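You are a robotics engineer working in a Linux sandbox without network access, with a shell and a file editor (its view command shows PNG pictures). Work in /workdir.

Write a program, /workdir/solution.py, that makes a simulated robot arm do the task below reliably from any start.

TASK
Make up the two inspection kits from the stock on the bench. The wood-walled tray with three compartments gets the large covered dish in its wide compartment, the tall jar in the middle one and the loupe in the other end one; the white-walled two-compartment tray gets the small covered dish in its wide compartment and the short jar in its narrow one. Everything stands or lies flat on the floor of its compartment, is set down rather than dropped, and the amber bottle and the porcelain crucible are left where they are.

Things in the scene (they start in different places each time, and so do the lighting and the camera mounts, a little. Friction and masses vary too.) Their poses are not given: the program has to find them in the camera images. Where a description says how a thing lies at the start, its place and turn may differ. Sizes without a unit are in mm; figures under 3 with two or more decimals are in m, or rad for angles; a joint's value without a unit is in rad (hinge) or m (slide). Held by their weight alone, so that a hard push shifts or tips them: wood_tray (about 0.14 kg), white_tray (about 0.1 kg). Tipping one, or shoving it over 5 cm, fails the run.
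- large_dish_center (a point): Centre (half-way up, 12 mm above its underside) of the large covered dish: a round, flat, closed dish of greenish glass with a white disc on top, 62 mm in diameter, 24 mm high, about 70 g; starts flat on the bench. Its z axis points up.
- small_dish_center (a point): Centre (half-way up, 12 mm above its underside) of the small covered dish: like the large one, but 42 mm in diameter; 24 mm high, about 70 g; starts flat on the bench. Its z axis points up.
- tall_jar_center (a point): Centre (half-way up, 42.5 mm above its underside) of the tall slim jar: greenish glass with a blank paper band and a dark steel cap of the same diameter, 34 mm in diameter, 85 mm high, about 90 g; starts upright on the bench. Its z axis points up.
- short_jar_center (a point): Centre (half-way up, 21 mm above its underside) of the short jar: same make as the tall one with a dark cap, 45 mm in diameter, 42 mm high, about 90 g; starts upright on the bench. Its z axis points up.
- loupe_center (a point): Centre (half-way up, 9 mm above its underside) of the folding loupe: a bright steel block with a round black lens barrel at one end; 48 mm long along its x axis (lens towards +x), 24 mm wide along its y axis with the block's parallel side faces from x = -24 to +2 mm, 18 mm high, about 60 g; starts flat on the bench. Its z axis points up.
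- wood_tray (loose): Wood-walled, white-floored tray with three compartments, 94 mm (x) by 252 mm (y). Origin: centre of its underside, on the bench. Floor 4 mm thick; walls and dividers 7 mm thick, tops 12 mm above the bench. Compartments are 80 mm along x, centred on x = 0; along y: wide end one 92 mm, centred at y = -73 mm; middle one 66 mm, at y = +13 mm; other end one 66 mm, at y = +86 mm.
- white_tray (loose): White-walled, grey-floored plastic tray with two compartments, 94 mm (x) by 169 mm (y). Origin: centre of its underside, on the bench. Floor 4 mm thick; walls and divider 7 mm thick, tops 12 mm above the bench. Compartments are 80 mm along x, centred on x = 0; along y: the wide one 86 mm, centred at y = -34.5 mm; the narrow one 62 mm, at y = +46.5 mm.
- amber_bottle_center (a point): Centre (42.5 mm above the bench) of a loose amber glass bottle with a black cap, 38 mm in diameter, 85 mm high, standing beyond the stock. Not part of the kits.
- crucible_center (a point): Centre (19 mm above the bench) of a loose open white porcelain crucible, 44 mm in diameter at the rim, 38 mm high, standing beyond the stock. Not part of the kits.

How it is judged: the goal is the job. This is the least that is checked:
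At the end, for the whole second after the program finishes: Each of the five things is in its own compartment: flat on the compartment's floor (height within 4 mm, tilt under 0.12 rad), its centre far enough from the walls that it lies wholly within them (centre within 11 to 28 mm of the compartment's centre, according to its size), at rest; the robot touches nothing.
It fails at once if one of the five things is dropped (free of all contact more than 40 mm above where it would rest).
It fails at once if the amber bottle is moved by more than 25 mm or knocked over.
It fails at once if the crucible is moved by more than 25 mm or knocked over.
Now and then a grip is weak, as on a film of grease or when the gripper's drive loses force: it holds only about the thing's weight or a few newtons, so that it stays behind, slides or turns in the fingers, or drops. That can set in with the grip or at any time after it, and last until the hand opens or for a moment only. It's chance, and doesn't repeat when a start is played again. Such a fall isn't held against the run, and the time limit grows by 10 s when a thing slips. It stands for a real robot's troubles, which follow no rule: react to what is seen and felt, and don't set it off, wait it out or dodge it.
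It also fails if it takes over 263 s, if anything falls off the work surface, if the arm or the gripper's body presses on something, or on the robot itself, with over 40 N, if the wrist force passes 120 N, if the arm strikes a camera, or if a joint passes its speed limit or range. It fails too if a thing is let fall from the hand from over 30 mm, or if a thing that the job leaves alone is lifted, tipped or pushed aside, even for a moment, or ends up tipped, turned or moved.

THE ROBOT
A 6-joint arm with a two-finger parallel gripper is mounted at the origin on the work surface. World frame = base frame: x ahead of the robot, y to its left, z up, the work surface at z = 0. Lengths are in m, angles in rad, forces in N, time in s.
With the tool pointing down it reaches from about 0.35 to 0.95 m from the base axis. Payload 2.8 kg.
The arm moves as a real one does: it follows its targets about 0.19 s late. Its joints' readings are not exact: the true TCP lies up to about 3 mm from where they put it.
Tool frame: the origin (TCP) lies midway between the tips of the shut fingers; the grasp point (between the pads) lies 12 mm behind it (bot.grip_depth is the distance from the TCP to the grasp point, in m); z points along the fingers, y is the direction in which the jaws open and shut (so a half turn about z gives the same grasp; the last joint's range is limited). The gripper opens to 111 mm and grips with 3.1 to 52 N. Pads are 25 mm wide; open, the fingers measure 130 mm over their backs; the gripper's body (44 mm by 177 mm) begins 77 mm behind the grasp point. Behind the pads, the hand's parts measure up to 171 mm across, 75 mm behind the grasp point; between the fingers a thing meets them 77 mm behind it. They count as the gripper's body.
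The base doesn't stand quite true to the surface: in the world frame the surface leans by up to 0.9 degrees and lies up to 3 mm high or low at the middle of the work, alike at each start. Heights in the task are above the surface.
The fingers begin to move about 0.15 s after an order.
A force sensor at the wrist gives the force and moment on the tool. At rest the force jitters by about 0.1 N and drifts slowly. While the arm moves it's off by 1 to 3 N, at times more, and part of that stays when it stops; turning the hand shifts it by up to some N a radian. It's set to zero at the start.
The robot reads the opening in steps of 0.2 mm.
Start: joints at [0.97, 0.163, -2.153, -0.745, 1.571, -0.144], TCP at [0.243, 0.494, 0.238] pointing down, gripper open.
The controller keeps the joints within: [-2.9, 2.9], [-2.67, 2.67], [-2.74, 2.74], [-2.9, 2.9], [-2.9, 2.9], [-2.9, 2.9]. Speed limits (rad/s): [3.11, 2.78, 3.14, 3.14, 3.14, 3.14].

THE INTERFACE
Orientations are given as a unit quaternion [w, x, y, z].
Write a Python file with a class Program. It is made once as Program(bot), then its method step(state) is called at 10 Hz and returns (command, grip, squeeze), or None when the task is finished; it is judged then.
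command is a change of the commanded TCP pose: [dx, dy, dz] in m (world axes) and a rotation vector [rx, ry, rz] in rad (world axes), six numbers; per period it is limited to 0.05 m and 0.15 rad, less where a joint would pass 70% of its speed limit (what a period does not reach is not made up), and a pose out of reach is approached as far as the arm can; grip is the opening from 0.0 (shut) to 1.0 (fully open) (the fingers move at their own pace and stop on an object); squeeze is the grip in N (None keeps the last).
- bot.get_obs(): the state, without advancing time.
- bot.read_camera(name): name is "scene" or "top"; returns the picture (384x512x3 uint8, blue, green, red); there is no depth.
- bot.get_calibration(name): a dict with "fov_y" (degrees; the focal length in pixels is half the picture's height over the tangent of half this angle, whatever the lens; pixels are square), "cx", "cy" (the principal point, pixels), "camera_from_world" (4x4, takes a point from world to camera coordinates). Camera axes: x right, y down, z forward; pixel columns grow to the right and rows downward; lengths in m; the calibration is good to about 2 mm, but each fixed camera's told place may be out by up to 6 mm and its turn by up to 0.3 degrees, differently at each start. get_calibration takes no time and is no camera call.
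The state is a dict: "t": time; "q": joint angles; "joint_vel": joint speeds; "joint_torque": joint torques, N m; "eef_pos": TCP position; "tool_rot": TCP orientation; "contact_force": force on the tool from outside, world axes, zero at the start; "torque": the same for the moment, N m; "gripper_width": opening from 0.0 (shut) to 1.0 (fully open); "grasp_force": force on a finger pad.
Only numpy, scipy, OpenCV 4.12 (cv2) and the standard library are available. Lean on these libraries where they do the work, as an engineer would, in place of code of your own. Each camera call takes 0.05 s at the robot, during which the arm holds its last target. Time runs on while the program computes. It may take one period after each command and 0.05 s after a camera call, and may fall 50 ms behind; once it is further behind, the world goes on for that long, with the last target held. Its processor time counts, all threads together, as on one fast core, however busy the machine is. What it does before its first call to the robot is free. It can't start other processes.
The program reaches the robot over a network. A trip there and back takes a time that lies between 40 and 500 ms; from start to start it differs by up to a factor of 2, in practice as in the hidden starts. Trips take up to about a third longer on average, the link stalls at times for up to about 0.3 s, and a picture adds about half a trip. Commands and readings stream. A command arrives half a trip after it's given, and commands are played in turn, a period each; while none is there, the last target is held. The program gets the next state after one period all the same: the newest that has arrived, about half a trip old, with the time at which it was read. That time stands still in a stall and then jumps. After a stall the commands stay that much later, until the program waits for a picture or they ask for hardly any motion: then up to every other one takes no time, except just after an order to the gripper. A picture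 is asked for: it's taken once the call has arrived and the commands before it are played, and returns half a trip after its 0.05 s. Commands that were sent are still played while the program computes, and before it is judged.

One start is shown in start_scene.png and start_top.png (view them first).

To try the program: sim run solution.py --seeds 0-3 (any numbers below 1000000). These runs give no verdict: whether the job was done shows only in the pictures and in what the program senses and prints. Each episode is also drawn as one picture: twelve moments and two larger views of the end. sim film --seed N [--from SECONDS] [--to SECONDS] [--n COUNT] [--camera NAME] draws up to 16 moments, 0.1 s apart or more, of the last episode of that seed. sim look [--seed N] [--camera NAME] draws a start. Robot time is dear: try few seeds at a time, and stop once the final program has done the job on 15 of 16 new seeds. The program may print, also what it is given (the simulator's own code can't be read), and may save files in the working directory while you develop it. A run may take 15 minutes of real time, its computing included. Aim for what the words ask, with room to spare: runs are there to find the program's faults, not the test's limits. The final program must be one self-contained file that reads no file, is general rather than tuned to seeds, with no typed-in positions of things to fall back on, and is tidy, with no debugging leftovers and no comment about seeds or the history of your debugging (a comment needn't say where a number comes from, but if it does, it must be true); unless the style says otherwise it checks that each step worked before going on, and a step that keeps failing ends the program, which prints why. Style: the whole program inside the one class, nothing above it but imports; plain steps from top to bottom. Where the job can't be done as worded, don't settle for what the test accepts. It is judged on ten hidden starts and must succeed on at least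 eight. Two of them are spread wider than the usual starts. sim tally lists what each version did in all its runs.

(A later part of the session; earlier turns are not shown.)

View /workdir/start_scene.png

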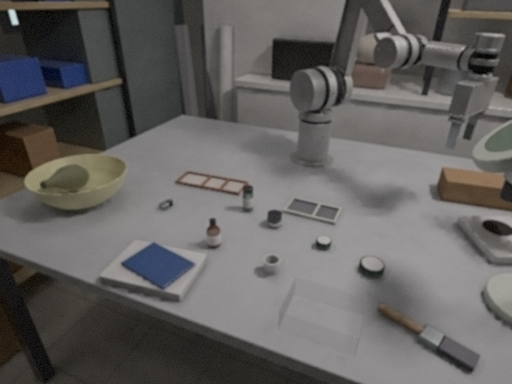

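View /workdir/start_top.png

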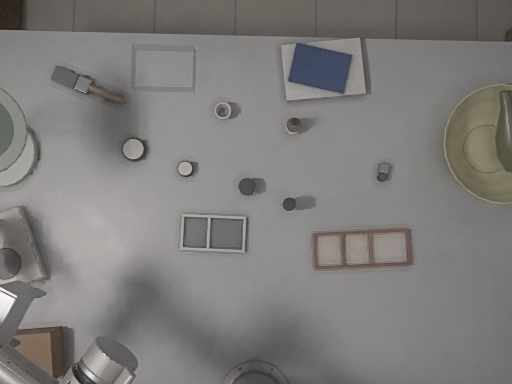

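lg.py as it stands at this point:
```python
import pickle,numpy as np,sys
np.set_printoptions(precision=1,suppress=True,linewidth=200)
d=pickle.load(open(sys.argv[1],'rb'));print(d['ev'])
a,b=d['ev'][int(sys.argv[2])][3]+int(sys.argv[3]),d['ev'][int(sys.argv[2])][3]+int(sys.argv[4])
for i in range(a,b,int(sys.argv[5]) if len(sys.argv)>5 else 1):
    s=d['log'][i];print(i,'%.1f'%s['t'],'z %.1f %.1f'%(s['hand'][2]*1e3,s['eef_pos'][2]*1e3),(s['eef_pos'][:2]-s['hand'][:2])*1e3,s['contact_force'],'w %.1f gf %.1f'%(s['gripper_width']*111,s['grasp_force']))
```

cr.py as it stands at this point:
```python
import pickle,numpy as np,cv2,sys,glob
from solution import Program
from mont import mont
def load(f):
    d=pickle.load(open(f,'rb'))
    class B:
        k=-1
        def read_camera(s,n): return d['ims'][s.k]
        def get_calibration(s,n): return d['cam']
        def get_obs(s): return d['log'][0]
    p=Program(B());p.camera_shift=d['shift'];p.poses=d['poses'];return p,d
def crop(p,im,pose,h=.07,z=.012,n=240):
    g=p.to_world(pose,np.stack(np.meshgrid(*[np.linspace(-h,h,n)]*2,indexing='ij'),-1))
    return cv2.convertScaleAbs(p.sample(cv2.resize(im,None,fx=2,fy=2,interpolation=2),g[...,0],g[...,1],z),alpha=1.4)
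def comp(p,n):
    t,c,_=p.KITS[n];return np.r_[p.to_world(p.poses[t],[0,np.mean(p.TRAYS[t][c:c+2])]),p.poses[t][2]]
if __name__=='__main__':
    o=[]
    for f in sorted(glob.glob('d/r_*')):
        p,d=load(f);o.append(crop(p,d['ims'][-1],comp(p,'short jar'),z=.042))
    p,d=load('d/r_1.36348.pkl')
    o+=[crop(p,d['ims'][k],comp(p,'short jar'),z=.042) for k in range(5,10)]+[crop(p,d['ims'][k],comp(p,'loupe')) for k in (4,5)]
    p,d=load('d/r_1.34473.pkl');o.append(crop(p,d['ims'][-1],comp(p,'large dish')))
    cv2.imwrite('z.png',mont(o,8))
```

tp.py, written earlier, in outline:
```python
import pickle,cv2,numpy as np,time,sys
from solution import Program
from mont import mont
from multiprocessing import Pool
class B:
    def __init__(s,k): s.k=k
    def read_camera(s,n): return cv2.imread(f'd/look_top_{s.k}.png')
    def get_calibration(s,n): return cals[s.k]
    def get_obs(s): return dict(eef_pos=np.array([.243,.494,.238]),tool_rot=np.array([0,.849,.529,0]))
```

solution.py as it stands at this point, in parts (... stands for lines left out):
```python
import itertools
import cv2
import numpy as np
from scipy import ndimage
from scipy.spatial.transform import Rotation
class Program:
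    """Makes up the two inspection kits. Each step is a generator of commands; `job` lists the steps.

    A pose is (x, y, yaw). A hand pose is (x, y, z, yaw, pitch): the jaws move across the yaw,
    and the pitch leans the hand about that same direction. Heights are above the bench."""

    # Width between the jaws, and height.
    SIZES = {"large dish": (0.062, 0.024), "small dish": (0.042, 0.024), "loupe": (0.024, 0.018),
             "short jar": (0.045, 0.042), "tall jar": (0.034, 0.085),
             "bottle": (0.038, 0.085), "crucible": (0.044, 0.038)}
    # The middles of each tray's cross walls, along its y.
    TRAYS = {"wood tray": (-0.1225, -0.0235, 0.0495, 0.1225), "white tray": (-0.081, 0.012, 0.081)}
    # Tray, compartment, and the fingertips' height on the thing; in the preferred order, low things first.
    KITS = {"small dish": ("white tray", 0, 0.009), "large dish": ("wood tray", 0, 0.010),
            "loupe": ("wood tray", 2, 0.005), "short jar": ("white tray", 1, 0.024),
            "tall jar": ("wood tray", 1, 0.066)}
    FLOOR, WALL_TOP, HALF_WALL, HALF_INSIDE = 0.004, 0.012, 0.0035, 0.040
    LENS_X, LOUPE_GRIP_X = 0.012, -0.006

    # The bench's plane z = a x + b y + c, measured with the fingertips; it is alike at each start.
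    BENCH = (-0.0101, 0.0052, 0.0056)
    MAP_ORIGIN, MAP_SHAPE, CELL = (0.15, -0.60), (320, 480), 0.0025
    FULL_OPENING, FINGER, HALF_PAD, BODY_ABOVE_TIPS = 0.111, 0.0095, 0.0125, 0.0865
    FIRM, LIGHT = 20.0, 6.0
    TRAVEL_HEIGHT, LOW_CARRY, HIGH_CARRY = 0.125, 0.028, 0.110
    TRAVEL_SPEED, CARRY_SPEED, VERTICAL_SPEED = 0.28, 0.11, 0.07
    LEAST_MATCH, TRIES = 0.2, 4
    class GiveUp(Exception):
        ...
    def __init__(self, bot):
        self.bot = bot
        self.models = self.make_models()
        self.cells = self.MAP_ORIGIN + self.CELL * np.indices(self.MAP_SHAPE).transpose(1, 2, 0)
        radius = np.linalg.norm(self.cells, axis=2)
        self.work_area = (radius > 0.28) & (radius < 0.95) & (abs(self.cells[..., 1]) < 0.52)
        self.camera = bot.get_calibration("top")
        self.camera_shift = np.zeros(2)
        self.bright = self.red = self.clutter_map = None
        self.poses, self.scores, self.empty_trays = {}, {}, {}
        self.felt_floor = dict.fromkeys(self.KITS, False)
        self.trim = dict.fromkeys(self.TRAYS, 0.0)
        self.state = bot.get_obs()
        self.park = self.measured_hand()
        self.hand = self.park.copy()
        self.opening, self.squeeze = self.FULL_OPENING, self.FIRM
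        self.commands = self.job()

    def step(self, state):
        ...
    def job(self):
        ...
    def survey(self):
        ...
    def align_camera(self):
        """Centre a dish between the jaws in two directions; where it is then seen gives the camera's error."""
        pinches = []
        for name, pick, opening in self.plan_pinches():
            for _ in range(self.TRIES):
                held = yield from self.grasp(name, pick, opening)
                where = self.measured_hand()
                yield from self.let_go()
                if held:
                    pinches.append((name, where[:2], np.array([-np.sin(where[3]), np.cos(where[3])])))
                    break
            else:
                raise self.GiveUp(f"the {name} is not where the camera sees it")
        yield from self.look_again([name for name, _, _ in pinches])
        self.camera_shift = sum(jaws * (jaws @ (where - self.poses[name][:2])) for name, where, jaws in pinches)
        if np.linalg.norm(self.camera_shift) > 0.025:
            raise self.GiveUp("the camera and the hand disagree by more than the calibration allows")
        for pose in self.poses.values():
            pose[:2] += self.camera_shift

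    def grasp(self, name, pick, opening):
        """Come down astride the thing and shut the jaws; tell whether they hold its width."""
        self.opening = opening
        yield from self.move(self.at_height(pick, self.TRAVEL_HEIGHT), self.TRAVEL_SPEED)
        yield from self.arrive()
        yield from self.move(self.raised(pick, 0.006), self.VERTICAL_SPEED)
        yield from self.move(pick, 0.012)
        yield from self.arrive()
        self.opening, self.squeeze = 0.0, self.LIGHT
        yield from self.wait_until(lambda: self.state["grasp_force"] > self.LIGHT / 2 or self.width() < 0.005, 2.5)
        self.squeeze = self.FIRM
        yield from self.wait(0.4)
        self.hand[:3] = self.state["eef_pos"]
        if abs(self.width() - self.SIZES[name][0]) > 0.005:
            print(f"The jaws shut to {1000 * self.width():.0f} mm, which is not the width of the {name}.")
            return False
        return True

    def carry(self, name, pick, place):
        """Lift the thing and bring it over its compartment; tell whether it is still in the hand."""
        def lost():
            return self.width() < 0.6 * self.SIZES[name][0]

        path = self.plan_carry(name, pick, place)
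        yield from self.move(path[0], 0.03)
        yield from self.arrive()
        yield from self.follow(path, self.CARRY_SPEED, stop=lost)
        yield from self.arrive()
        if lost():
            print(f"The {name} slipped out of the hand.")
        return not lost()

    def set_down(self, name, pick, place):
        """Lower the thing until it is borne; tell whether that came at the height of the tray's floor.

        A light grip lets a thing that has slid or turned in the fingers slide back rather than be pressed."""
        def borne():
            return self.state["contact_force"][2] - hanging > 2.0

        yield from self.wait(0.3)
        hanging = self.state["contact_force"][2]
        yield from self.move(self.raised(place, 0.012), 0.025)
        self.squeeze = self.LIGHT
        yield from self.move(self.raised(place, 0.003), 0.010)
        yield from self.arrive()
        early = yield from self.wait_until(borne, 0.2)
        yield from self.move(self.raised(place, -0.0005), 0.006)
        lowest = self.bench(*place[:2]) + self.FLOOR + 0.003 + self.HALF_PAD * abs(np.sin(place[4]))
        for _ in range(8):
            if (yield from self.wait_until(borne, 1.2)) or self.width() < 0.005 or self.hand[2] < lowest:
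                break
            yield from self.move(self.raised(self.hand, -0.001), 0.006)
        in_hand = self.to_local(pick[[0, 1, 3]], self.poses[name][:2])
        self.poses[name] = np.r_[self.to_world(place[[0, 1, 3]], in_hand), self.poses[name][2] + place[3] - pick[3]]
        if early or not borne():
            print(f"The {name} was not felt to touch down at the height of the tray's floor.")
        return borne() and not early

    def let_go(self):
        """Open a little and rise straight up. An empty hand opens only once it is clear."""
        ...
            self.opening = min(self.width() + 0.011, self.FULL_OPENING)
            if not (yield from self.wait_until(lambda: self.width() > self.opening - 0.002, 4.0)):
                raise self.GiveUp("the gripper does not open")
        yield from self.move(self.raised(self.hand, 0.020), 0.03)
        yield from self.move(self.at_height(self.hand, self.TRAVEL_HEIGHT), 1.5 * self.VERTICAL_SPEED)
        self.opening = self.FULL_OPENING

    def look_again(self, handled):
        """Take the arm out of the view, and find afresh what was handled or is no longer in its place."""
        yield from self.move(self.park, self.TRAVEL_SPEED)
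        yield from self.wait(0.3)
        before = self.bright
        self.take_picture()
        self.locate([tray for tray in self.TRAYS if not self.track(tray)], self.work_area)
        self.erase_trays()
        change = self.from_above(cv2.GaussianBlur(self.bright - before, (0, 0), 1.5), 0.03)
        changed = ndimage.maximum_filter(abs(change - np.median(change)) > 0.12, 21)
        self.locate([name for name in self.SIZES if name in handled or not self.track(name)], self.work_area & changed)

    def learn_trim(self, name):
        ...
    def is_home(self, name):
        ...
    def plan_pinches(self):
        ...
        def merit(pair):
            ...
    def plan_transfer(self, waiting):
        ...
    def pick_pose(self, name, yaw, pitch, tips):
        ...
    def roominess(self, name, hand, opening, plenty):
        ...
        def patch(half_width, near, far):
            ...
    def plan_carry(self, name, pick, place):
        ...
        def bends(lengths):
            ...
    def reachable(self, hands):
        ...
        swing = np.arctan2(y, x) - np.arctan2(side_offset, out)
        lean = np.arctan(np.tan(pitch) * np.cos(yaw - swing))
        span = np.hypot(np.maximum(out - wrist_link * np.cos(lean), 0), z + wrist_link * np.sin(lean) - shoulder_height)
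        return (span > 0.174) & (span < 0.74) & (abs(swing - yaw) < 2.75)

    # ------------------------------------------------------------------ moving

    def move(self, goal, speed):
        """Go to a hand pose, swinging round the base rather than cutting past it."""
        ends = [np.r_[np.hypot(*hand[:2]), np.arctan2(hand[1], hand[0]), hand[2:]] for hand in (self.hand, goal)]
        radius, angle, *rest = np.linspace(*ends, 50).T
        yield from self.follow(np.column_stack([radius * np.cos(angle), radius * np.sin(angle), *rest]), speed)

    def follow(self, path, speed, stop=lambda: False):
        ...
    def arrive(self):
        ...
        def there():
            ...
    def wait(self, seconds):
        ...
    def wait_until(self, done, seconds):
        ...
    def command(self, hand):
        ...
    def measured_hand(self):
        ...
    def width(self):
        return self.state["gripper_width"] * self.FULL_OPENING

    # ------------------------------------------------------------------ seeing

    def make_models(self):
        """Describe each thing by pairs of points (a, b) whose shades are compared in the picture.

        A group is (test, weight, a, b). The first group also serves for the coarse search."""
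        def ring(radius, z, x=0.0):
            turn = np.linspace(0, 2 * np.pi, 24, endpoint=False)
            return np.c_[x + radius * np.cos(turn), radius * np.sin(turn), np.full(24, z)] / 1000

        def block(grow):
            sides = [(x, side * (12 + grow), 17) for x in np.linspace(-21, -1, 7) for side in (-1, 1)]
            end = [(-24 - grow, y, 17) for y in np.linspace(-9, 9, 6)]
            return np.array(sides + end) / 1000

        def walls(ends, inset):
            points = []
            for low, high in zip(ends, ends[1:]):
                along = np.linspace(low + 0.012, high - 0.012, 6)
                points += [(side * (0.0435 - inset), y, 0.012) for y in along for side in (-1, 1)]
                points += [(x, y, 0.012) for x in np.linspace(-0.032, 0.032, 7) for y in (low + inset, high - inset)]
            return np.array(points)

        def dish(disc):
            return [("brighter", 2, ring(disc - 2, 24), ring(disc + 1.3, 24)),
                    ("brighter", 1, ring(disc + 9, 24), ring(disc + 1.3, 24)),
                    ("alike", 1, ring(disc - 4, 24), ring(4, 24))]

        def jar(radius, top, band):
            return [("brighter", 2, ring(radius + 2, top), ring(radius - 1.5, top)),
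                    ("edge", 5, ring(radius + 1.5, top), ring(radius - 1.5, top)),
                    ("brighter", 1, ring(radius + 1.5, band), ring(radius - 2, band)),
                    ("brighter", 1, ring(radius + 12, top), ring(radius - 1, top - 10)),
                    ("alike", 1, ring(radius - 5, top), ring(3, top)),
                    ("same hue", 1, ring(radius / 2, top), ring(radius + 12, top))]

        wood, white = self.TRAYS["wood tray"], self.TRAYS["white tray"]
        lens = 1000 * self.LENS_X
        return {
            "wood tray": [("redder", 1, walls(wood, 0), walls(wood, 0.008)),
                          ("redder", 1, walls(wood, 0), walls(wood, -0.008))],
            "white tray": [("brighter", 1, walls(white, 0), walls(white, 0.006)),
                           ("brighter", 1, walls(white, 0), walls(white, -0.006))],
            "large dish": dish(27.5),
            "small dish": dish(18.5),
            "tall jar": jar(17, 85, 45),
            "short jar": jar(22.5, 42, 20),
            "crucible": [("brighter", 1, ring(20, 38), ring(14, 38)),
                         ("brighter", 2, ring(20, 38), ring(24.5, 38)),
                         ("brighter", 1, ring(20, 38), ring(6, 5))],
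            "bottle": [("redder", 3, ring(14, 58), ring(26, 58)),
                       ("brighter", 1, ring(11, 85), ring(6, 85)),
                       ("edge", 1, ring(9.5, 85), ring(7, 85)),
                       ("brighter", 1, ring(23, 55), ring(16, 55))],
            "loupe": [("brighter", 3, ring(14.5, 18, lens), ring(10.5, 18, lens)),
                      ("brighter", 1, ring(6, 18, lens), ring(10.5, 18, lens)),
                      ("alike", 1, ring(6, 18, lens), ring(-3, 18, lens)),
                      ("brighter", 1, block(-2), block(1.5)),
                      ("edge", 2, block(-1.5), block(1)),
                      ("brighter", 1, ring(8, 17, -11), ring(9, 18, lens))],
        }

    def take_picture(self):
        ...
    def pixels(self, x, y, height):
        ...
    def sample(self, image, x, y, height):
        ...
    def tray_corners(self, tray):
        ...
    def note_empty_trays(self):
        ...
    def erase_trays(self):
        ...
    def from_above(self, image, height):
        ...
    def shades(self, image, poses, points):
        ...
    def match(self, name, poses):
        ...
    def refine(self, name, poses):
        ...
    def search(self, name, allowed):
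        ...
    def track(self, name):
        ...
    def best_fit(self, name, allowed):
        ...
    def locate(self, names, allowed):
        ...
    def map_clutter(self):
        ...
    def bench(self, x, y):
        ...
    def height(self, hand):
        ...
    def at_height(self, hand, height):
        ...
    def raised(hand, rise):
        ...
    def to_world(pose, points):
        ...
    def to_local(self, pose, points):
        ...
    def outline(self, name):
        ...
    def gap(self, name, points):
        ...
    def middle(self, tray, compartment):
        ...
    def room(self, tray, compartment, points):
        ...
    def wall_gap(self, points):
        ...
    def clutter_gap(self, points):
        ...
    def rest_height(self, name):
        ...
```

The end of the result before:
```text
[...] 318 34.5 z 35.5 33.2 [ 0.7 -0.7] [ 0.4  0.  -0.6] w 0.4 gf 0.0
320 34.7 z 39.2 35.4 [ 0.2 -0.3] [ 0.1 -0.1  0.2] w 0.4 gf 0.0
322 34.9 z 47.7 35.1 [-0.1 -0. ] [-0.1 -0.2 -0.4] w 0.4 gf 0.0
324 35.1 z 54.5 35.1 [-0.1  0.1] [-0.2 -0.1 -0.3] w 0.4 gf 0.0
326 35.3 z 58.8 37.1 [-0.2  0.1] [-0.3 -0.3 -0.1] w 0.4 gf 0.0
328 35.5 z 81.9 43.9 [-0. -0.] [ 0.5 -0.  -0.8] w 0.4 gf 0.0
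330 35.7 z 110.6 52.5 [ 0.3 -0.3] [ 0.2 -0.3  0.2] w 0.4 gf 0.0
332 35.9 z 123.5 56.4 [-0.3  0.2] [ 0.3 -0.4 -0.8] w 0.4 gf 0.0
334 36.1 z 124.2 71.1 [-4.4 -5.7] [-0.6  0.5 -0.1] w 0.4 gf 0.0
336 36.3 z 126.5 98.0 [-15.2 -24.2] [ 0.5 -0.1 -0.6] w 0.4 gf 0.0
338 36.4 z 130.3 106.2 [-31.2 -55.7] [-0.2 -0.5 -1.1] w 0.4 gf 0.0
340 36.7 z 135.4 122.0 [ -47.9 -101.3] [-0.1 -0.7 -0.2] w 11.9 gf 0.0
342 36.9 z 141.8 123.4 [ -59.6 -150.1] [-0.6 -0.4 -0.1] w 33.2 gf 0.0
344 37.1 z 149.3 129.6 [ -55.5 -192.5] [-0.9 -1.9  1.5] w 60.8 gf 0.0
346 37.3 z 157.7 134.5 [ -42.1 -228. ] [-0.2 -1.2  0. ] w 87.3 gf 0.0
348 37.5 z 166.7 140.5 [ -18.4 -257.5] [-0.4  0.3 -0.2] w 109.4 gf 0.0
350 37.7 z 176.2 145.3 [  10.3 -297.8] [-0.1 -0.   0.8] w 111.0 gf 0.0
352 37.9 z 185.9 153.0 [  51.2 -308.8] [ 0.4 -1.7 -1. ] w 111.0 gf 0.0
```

```bash
cd /workdir; python3 - <<'E'
s=open('solution.py').read()
def rep(a,b):
    global s
    assert s.count(a)==1,a
    s=s.replace(a,b)
def between(a,b,new):
    global s
    s=s[:s.index(a)]+new+s[s.index(b):]
between('        def jar(','        wood, white','''        def jar(radius, top, band):
            return [("brighter", 2, ring(radius + 2, top), ring(radius - 1.5, top)),
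                    ("edge", 5, ring(radius + 1.5, top), ring(radius - 1.5, top)),
                    ("brighter", 2, ring(radius + 0.8, band), ring(radius - 2.5, band)),
                    ("brighter", 1, ring(radius + 0.5, band), ring(radius + 3.5, band)),
                    ("brighter", 1, ring(radius + 12, top), ring(radius - 1, top - 10)),
                    ("alike", 1, ring(radius - 5, top), ring(3, top)),
                    ("same hue", 1, ring(radius / 2, top), ring(radius + 12, top))]

''')
rep("jar(17, 85, 45)","jar(17, 85, 50)");rep("jar(22.5, 42, 20)","jar(22.5, 42, 22)")
rep("2 * np.pi, 24, endpoint","2 * np.pi, 36, endpoint");rep("np.full(24, z)","np.full(36, z)")
rep('''"short jar": ("white tray", 1, 0.024),
            "tall jar": ("wood tray", 1, 0.066)}''','''"tall jar": ("wood tray", 1, 0.066),
            "short jar": ("white tray", 1, 0.024)}''')
between('        self.opening, self.squeeze = 0.0, self.LIGHT','    def look_again','''        for _ in range(self.TRIES):
            self.opening, self.squeeze = 0.0, self.FIRM
            yield from self.wait_until(lambda: firm() or self.is_empty(), 2.5)
            yield from self.wait(0.3)
            if abs(self.width() - self.SIZES[name][0]) > 0.004:
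                print(f"The jaws shut to {1000 * self.width():.0f} mm, which is not the width of the {name}.")
                return False
            if firm():
                self.hand[:3] = self.state["eef_pos"]
                return True
            print(f"The grip on the {name} is weak.")
            yield from self.open_a_little()
        raise self.GiveUp(f"the gripper gets no firm grip on the {name}")

    def carry(self, name, pick, place):
        """Lift the thing and bring it over its compartment; tell whether it is still in the hand."""
        def lost():
            return self.width() < self.SIZES[name][0] - 0.005

        path = self.plan_carry(name, pick, place)
        yield from self.move(path[0], 0.03)
        yield from self.arrive()
        yield from self.follow(path, self.CARRY_SPEED, stop=lost)
        yield from self.arrive()

        # News of a slip comes late, and emptied jaws would land on the fallen thing: creep past the height of its top.
        top = self.at_height(place, self.FLOOR + self.SIZES[name][1] + self.HALF_PAD * abs(np.sin(place[4])))
        yield from self.move(self.raised(top, 0.002), 0.012, stop=lost)
        yield from self.move(self.raised(top, -0.002), 0.002, stop=lost)
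        yield from self.wait_until(lambda: lost() or self.state["eef_pos"][2] < top[2] - 0.0015, 1.5)
        if lost():
            print(f"The {name} slipped out of the hand.")
            yield from self.move(self.raised(self.hand, 0.005), 0.03)
            return False
        return True

    def set_down(self, name, pick, place):
        """Lower the thing until it is borne; tell whether that came at the height of the tray's floor.

        A light grip lets a thing that has slid or turned in the fingers slide back rather than be pressed."""
        def borne():
            return self.state["contact_force"][2] - hanging > 2.0

        def trouble():
            return self.state["contact_force"][2] - hanging > 20.0 or self.is_empty()

        self.squeeze = self.LIGHT
        yield from self.move(self.raised(place, 0.003), 0.007, stop=trouble)
        yield from self.wait_until(lambda: trouble() or self.state["eef_pos"][2] < place[2] + 0.004, 1.5)
        early = borne()
        lowest = self.bench(*place[:2]) + self.FLOOR + 0.002 + self.HALF_PAD * abs(np.sin(place[4]))
        for depth in np.arange(0.0005, min(0.008, place[2] - lowest), 0.001):
            yield from self.move(self.raised(place, -depth), 0.005, stop=trouble)
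            if (yield from self.wait_until(lambda: borne() or trouble(), 1.2)):
                break
        in_hand = self.to_local(pick[[0, 1, 3]], self.poses[name][:2])
        self.poses[name] = np.r_[self.to_world(place[[0, 1, 3]], in_hand), self.poses[name][2] + place[3] - pick[3]]
        if early or trouble() or not borne():
            print(f"The {name} was not felt to touch down at the height of the tray's floor.")
            return False
        return True

    def let_go(self):
        """Open a little and rise straight up. An empty hand opens only once it is clear."""
        if not self.is_empty():
            yield from self.open_a_little()
        yield from self.move(self.raised(self.hand, 0.020), 0.03)
        yield from self.move(self.at_height(self.hand, max(self.TRAVEL_HEIGHT, self.height(self.hand))), 0.1)
        self.opening = self.FULL_OPENING

    def open_a_little(self):
        self.opening = min(self.width() + 0.011, self.FULL_OPENING)
        if not (yield from self.wait_until(lambda: self.width() > self.opening - 0.002, 4.0)):
            raise self.GiveUp("the gripper does not open")

''')
rep('''tell whether they hold its width."""
''','''tell whether they hold it."""
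        def firm():
            return self.state["grasp_force"] > 0.7 * self.FIRM

''')
s=s.replace("- hanging","- self.hanging_force")
rep('''        yield from self.arrive()

        # News''','''        yield from self.arrive()
        yield from self.wait(0.2)
        self.hanging_force = self.state["contact_force"][2]

        # News''')
rep("        self.commands = self.job()","        self.hanging_force = 0.0\n        self.commands = self.job()")
rep("def move(self, goal, speed):","def move(self, goal, speed, stop=lambda: False):")
rep("*rest]), speed)","*rest]), speed, stop)")
rep('''* self.FULL_OPENING

    # ---''','''* self.FULL_OPENING

    def is_empty(self):
        return self.width() < 0.005

    # ---''')
open('solution.py','w').write(s)
w=open('wrap.txt').read().replace("a[0][2]","a[1][2]");open('wrap.txt','w').write(w)
E
python3 tp.py | grep -E "DIFF|tall|pinch|no clear|True"
cat > inj.txt <<'E'

Logged = Program
class Program(Logged):
    """Test only: opens the jaws for a moment during carries, to exercise the recovery."""
    pulse=0; armed=None; plan=None
    def carry(s,name,pick,place):
        if s.plan is None:
            import os
            k=len(os.listdir('inj')); open(f'inj/{k}_{s.camera["camera_from_world"][2][3]}','w'); s.plan=dict(PLANS[k%len(PLANS)])
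        s.armed=(s.plan.pop(name),place,name) if name in s.plan else None
        return (yield from super().carry(name,pick,place))
    def command(s,hand):
        c,g,q=super().command(hand)
        if s.armed:
            d,place,name=s.armed; dist=np.linalg.norm(hand[:2]-place[:2])
            if (dist<d) if d>0 else (dist<.001 and s.height(hand)<s.FLOOR+s.SIZES[name][1]-d):
                s.armed=None; s.pulse=2; s.g=(s.width()+.003)/.111; print('  INJECT',name,d)
        if s.pulse: s.pulse-=1; g=s.g
        return c,g,q
PLANS=[{'large dish':.035,'tall jar':-.0012},{'loupe':.05,'short jar':.03},{'small dish':-.0012,'tall jar':.15}]
E
mkdir -p inj; cat solution.py wrap.txt inj.txt > dbg_drop.py; for s in 8 9 10; do sim run dbg_drop.py --seeds $s | sed 's/(forces smoothed.*limit)//'; done
```

```text
30 ['pinch 15']
47 ['loupe room 20 place 6 high True pitch 0.0 left 3']
80 ['DIFF short jar']
82 ['tall jar room 20 place 20 high False pitch 0.0 left 3']
84 ['loupe room 20 place 6 high True pitch 0.0 left 3']
105 ['DIFF tall jar']
135 ['loupe room 20 place 6 high True pitch 0.0 left 3']
seed 8: ran (168.26 s, 2.47 s of it while the program computed)
  peaks : {'wrist_N': 19.55, 'joint_speed': 0.34}
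  printed:
      t25 large dish off [227.  -43.9] m0.88  {'bottle': 1.8}
      t53 small dish off [-1.4 -2.3] m0.76 F -0 dz 0.2 
      INJECT large dish 0.035
    The large dish slipped out of the hand.
      t71 large dish off [ -1.1 -20.6] m0.81  
    The large dish was not felt to touch down at the height of the tray's floor.
      t93 large dish off [0.4 0.1] m0.90 F 6 dz 3.5 
      t118 loupe off [-1.3  1.4] m0.70 F 1 dz 2.8 
      INJECT tall jar -0.0012
    The tall jar slipped out of the hand.
      t140 tall jar off [-1.1  0.9] m0.58  
      t166 short jar off [ 0.6 -1.5] m0.37 F -1 dz 0.1 
    Both kits are made up.
    d/r_1.36784.pkl shift [-3.8  0.1]
seed 8 drawn, picture: /workdir/pics/film_14_8.png
1 run
seed 9: ran (158.77 s, 2.58 s of it while the program computed)
  peaks : {'wrist_N': 13.89, 'joint_speed': 0.4}
  printed:
      t25 large dish off [130.6 143.9] m0.86  {'short jar': 1.7}
      t48 small dish off [2.8 1.8] m0.78 F -1 dz 2.5 
    The large dish was not felt to touch down at the height of the tray's floor.
      t73 large dish off [ 3.4 -1.3] m0.86 F 13 dz 4.2 
      INJECT loupe 0.05
    The loupe slipped out of the hand.
      t92 loupe off [65.4 -5. ] m0.46  
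      t115 loupe off [-5.1  1.3] m0.72 F 0 dz -0.1 
      t141 tall jar off [-0.3 -0.1] m0.63 F -1 dz 0.3 
      INJECT short jar 0.03
    The short jar slipped out of the hand.
      t156 short jar off [ 7.4 -1.6] m0.33  
    Both kits are made up.
    d/r_1.36575.pkl shift [-7.6 -3. ]
seed 9 drawn, picture: /workdir/pics/film_15_9.png
1 run
seed 10: ran (148.77 s, 2.54 s of it while the program computed)
  peaks : {'wrist_N': 12.66, 'joint_speed': 0.29}
  printed:
    The grip on the large dish is weak.
      t26 small dish off [197.4 426.5] m0.83  
    The grip on the small dish is weak.
    The grip on the small dish is weak.
      INJECT small dish -0.0012
    The small dish slipped out of the hand.
      t52 small dish off [ 5.2 -9.8] m0.73  
      t78 large dish off [ 0.1 -0.7] m0.88 F -0 dz 0.3 
      t100 loupe off [0.8 1.2] m0.64 F -0 dz 0.2 
      INJECT tall jar 0.15
    The tall jar slipped out of the hand.
      t115 tall jar off [102.4 -19.9] m0.29  
    The jaws shut to 0 mm, which is not the width of the tall jar.
      t126 tall jar off [100.1 -19.7] m0.28  
    The jaws shut to 0 mm, which is not the width of the tall jar.
      t136 tall jar off [100.3 -19.4] m0.28  
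    The jaws shut to 0 mm, which is not the width of the tall jar.
      t146 tall jar off [103.2 -20.2] m0.30  
    Stopped: the tall jar is not in its compartment after 4 tries
    d/r_1.39218.pkl shift [-2.3 -2.8]
seed 10 drawn, picture: /workdir/pics/film_16_10.png
1 run
```

View /workdir/pics/film_16_10.png

```bash
cd /workdir; python3 lg.py d/r_1.36575.pkl 3 -30 14 2; python3 lg.py d/r_1.36575.pkl 5 -40 14 2;  python3 lg.py d/r_1.39218.pkl 2 -75 3 3; python3 - <<'E'
from cr import *
import tp
o=[]
p,d=load('d/r_1.39218.pkl');o+=[crop(p,d['ims'][k],p.poses['tall jar'],h=.1,n=400) for k in(-4,-1)]
p,d=load('d/r_1.36575.pkl');o+=[crop(p,d['ims'][k],comp(p,'loupe'),h=.1,n=400) for k in(4,5)]
p=Program(tp.B(80));p.survey();print(p.poses['short jar'],tp.ref[80]['short jar'])
p=Program(tp.B(105));p.survey();print(p.poses['tall jar'],tp.ref[105]['tall jar'])
cv2.imwrite('z.png',mont(o,4))
E
```

View /workdir/z.png

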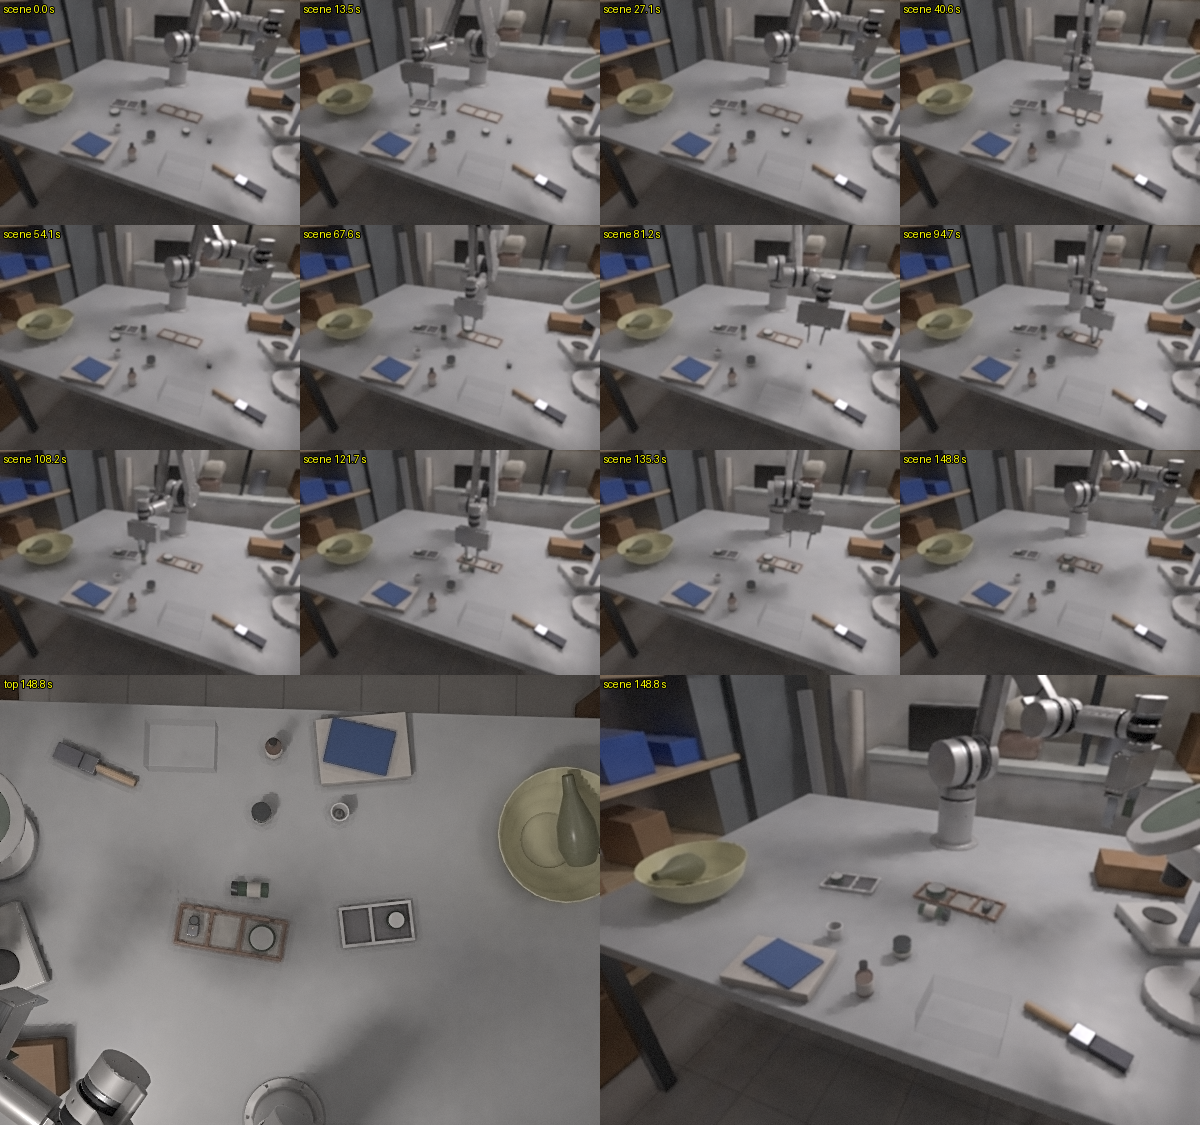

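```text
[('grasp', 'large dish', 0, 75), ('grasp', 'large dish', 101, 175), ('grasp', 'small dish', 231, 298), ('down', 'small dish', 367, 396), ('grasp', 'large dish', 444, 518), ('down', 'large dish', 595, 630), ('grasp', 'loupe', 690, 771), ('grasp', 'loupe', 868, 941), ('down', 'loupe', 1008, 1040), ('grasp', 'tall jar', 1093, 1171), ('down', 'tall jar', 1256, 1294), ('grasp', 'short jar', 1343, 1403)]
366 39.9 z 26.6 27.2 [ 0.  -0.3] [-0.1 -0.  -0.9] w 41.6 gf 20.0
368 40.1 z 26.2 26.7 [ 0.1 -0.3] [-0.2 -0.3 -0.7] w 41.6 gf 20.0
370 40.3 z 25.0 26.6 [ 0.  -0.3] [-0.2 -0.5 -0.5] w 41.6 gf 20.0
372 40.5 z 23.2 26.6 [ 0.1 -0.3] [-0.4 -0.3 -0.8] w 41.6 gf 20.0
374 40.7 z 21.1 26.6 [ 0.1 -0.3] [-0.2 -0.2 -0.9] w 41.8 gf 6.0
376 40.9 z 19.1 26.5 [ 0.1 -0.5] [-0.3 -0.5 -1.1] w 41.8 gf 6.0
378 41.1 z 17.6 24.4 [-0.4 -0.5] [-1.  -0.2 -1.2] w 41.8 gf 6.0
380 41.3 z 16.7 22.8 [ 0.3 -0.5] [-0.2 -0.2 -1.1] w 41.8 gf 6.0
382 41.5 z 16.6 20.8 [ 0. -0.] [-0.2 -0.1 -0.9] w 41.8 gf 6.0
384 41.7 z 16.6 19.4 [-0.1  0.2] [-0.2 -0.2 -0.9] w 41.8 gf 6.0
386 41.8 z 16.6 18.1 [-0.1  0.2] [-0.1 -0.1 -1. ] w 41.8 gf 6.0
388 42.1 z 16.0 17.0 [-0.   0.2] [-0.6 -0.3 -0.8] w 41.8 gf 6.0
390 42.3 z 14.5 16.6 [-0.1  0.2] [-0.2 -0.1 -0.7] w 41.8 gf 6.0
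392 42.5 z 13.3 16.6 [-0.1  0.2] [-0.3 -0.4 -0.8] w 41.8 gf 6.0
394 42.7 z 13.1 16.7 [0.  0.3] [-0.2 -0.4 -0.7] w 41.8 gf 6.0
396 42.9 z 13.1 16.1 [0.  0.2] [-1.7 -1.   6.2] w 41.8 gf 6.0
398 43.1 z 13.1 16.0 [1.4 0.3] [-3.2 -0.5 13.1] w 41.8 gf 6.0
400 43.3 z 13.1 15.1 [1.7 0.3] [-2.2  1.2 13.2] w 41.8 gf 6.0
402 43.5 z 13.1 14.7 [1.8 0.3] [-1.6  1.1 12.5] w 41.8 gf 6.0
404 43.7 z 13.1 14.3 [1.5 0.3] [ 0.4 -0.3  0.5] w 48.4 gf 0.0
406 43.9 z 16.9 13.7 [1.2 0.3] [-0.2 -0.2 -0.3] w 52.6 gf 0.0
408 44.1 z 25.4 13.7 [1.2 0.3] [-0.2 -0.2 -0.4] w 52.8 gf 0.0
[('grasp', 'large dish', 0, 75), ('grasp', 'large dish', 101, 175), ('grasp', 'small dish', 231, 298), ('down', 'small dish', 367, 396), ('grasp', 'large dish', 444, 518), ('down', 'large dish', 595, 630), ('grasp', 'loupe', 690, 771), ('grasp', 'loupe', 868, 941), ('down', 'loupe', 1008, 1040), ('grasp', 'tall jar', 1093, 1171), ('down', 'tall jar', 1256, 1294), ('grasp', 'short jar', 1343, 1403)]
590 63.2 z 26.2 27.9 [-0.   0.1] [-0.8 -0.1 -0.7] w 61.5 gf 20.0
592 63.5 z 26.2 27.2 [0.  0.1] [-0.3 -0.2 -0.6] w 61.5 gf 20.0
594 63.7 z 26.2 26.8 [0.  0.1] [-0.5 -0.5 -0.3] w 61.5 gf 20.0
596 63.8 z 25.7 26.5 [-0.   0.1] [-0.6 -0.8 -0.7] w 61.5 gf 20.0
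598 64.0 z 24.2 26.2 [-0.  0.] [-0.6 -0.6 -0.9] w 61.5 gf 20.0
600 64.3 z 22.2 26.1 [-0.   0.1] [-0.7 -0.6 -0.7] w 61.5 gf 20.0
602 64.4 z 20.1 26.1 [0. 0.] [-0.5 -0.5 -1. ] w 61.9 gf 6.0
604 64.7 z 18.3 25.8 [-0.1 -0.1] [-0.5 -0.8 -0.7] w 61.7 gf 6.0
606 64.9 z 17.3 24.1 [-0.2 -0. ] [ 0.2 -0.3 -0. ] w 61.7 gf 6.0
608 65.1 z 17.2 22.5 [ 0.  -0.2] [-0.3 -0.5 -0.8] w 61.7 gf 6.0
610 65.3 z 17.2 20.2 [-0.1 -0.1] [-0.1 -0.2 -0.7] w 61.7 gf 6.0
612 65.5 z 17.2 18.7 [-0.1 -0.1] [-0.7  0.3  4.7] w 61.7 gf 6.0
614 65.6 z 17.2 18.5 [ 0.7 -0.6] [-1.5  1.  10.6] w 61.7 gf 6.0
616 65.9 z 17.2 18.4 [ 1.  -0.9] [-2.2  1.2 12.5] w 61.7 gf 6.0
618 66.0 z 17.2 18.4 [ 1.  -0.9] [-2.3  1.4 12.7] w 61.7 gf 6.0
620 66.3 z 17.2 18.4 [ 1.  -0.9] [-2.3  1.4 13. ] w 61.7 gf 6.0
622 66.5 z 17.2 18.4 [ 1.  -0.9] [-2.4  1.5 12.9] w 61.7 gf 6.0
624 66.6 z 16.5 18.5 [ 1.1 -0.9] [-2.4  1.3 13. ] w 61.7 gf 6.0
626 66.9 z 15.0 18.4 [ 1.1 -0.9] [-2.   1.2 12.7] w 61.7 gf 6.0
628 67.0 z 13.9 18.4 [ 1.  -0.9] [-2.   1.1 12.3] w 61.7 gf 6.0
630 67.3 z 13.7 18.4 [ 1.  -0.9] [-2.   1.3 12.6] w 61.7 gf 6.0
632 67.5 z 13.7 18.1 [ 1.1 -0.9] [-0.5  1.  13.2] w 61.7 gf 6.0
634 67.6 z 13.7 17.2 [ 1.1 -1. ] [-0.7  2.  13.3] w 61.7 gf 6.0
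636 67.9 z 13.7 15.5 [ 1.2 -1. ] [-0.4  2.3 12.7] w 61.9 gf 6.0
638 68.0 z 13.7 15.1 [ 1.2 -1. ] [-0.4  2.1 13.2] w 61.9 gf 6.0
640 68.3 z 14.7 14.3 [ 0.7 -0.7] [-0.2 -0.1 -0.5] w 72.5 gf 0.0
642 68.5 z 21.5 14.2 [ 0.7 -0.7] [-0.1 -0.2 -0.4] w 72.7 gf 0.0
[('grasp', 'small dish', 0, 66), ('grasp', 'large dish', 91, 181), ('grasp', 'small dish', 241, 345), ('grasp', 'large dish', 490, 567), ('down', 'large dish', 662, 690), ('grasp', 'loupe', 737, 801), ('down', 'loupe', 876, 905), ('grasp', 'tall jar', 952, 1016), ('grasp', 'tall jar', 1097, 1158), ('grasp', 'tall jar', 1191, 1254), ('grasp', 'tall jar', 1287, 1348)]
270 30.0 z 109.6 125.9 [-0.3  0.5] [-0.4 -0.2  0.2] w 66.1 gf 0.0
273 30.3 z 81.4 125.6 [-0.  0.] [-0.  -0.2 -0.1] w 66.1 gf 0.0
276 30.6 z 49.7 120.0 [1.8 0.4] [-0.1  0.1  0.1] w 66.1 gf 0.0
279 30.9 z 25.0 98.0 [2.  0.4] [-0.4  0.   0.2] w 66.1 gf 0.0
282 31.2 z 15.7 68.7 [0.4 0.1] [ 0.4  1.  -1.2] w 66.1 gf 0.0
285 31.5 z 11.8 34.3 [-1.6 -0.4] [-1.  -0.5 -0.3] w 66.1 gf 0.0
288 31.7 z 9.7 21.6 [-3.3 -0.7] [ 0.2  0.2 -0.4] w 66.1 gf 0.0
291 32.1 z 9.7 15.0 [-0.1  0.2] [-0.  -0.3  0.3] w 66.1 gf 0.0
294 32.4 z 9.7 10.5 [-0.2  0.1] [-0.4 -0.5 -0.2] w 66.1 gf 0.0
297 32.7 z 9.7 9.6 [0.  0.1] [-0.3 -0.1 -0. ] w 66.1 gf 0.0
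300 33.0 z 9.7 9.6 [0.  0.1] [-0.6 -0.   0.2] w 64.6 gf 0.0
303 33.2 z 9.7 9.7 [0.  0.1] [-0.3  0.1  0.1] w 41.6 gf 20.0
306 33.6 z 9.7 9.7 [0.  0.1] [-0.8 -0.   0.2] w 41.8 gf 4.4
309 33.9 z 9.7 9.7 [0.  0.1] [-0.6 -0.  -0.1] w 41.8 gf 4.4
312 34.2 z 9.7 9.7 [0.  0.1] [-0.6 -0.2  0.1] w 41.8 gf 4.4
315 34.4 z 9.7 9.7 [0.  0.1] [-0.6 -0.2  0. ] w 52.4 gf 0.0
318 34.8 z 9.7 9.7 [0.  0.1] [-0.6 -0.1  0.1] w 52.8 gf 0.0
321 35.0 z 9.7 9.7 [0.  0.1] [-0.4 -0.1  0.3] w 51.3 gf 0.0
324 35.4 z 9.7 9.7 [0.  0.1] [-0.5 -0.1  0.1] w 41.6 gf 20.0
327 35.6 z 9.7 9.7 [0.  0.2] [-0.4 -0.3  0.3] w 41.8 gf 7.3
330 36.0 z 9.7 9.7 [0.  0.2] [-0.6 -0.1  0.2] w 41.8 gf 7.3
333 36.3 z 9.7 9.7 [0.  0.1] [-0.4 -0.2  0.2] w 43.6 gf 0.0
336 36.5 z 9.7 9.7 [0.  0.1] [-0.4 -0.1  0.1] w 52.6 gf 0.0
339 36.9 z 9.7 9.7 [0.  0.1] [-0.7 -0.2  0.3] w 52.8 gf 0.0
342 37.2 z 9.7 9.7 [0.  0.1] [-0.7 -0.3  0.2] w 41.6 gf 20.0
345 37.5 z 10.4 9.7 [0. 0.] [-0.5 -0.2  0.4] w 41.6 gf 20.0
[ 0.54025 -0.3765   0.     ] [ 0.5405 -0.3805  0.    ]
[0.6795 0.237  0.    ] [0.67375 0.2305  0.     ]
```

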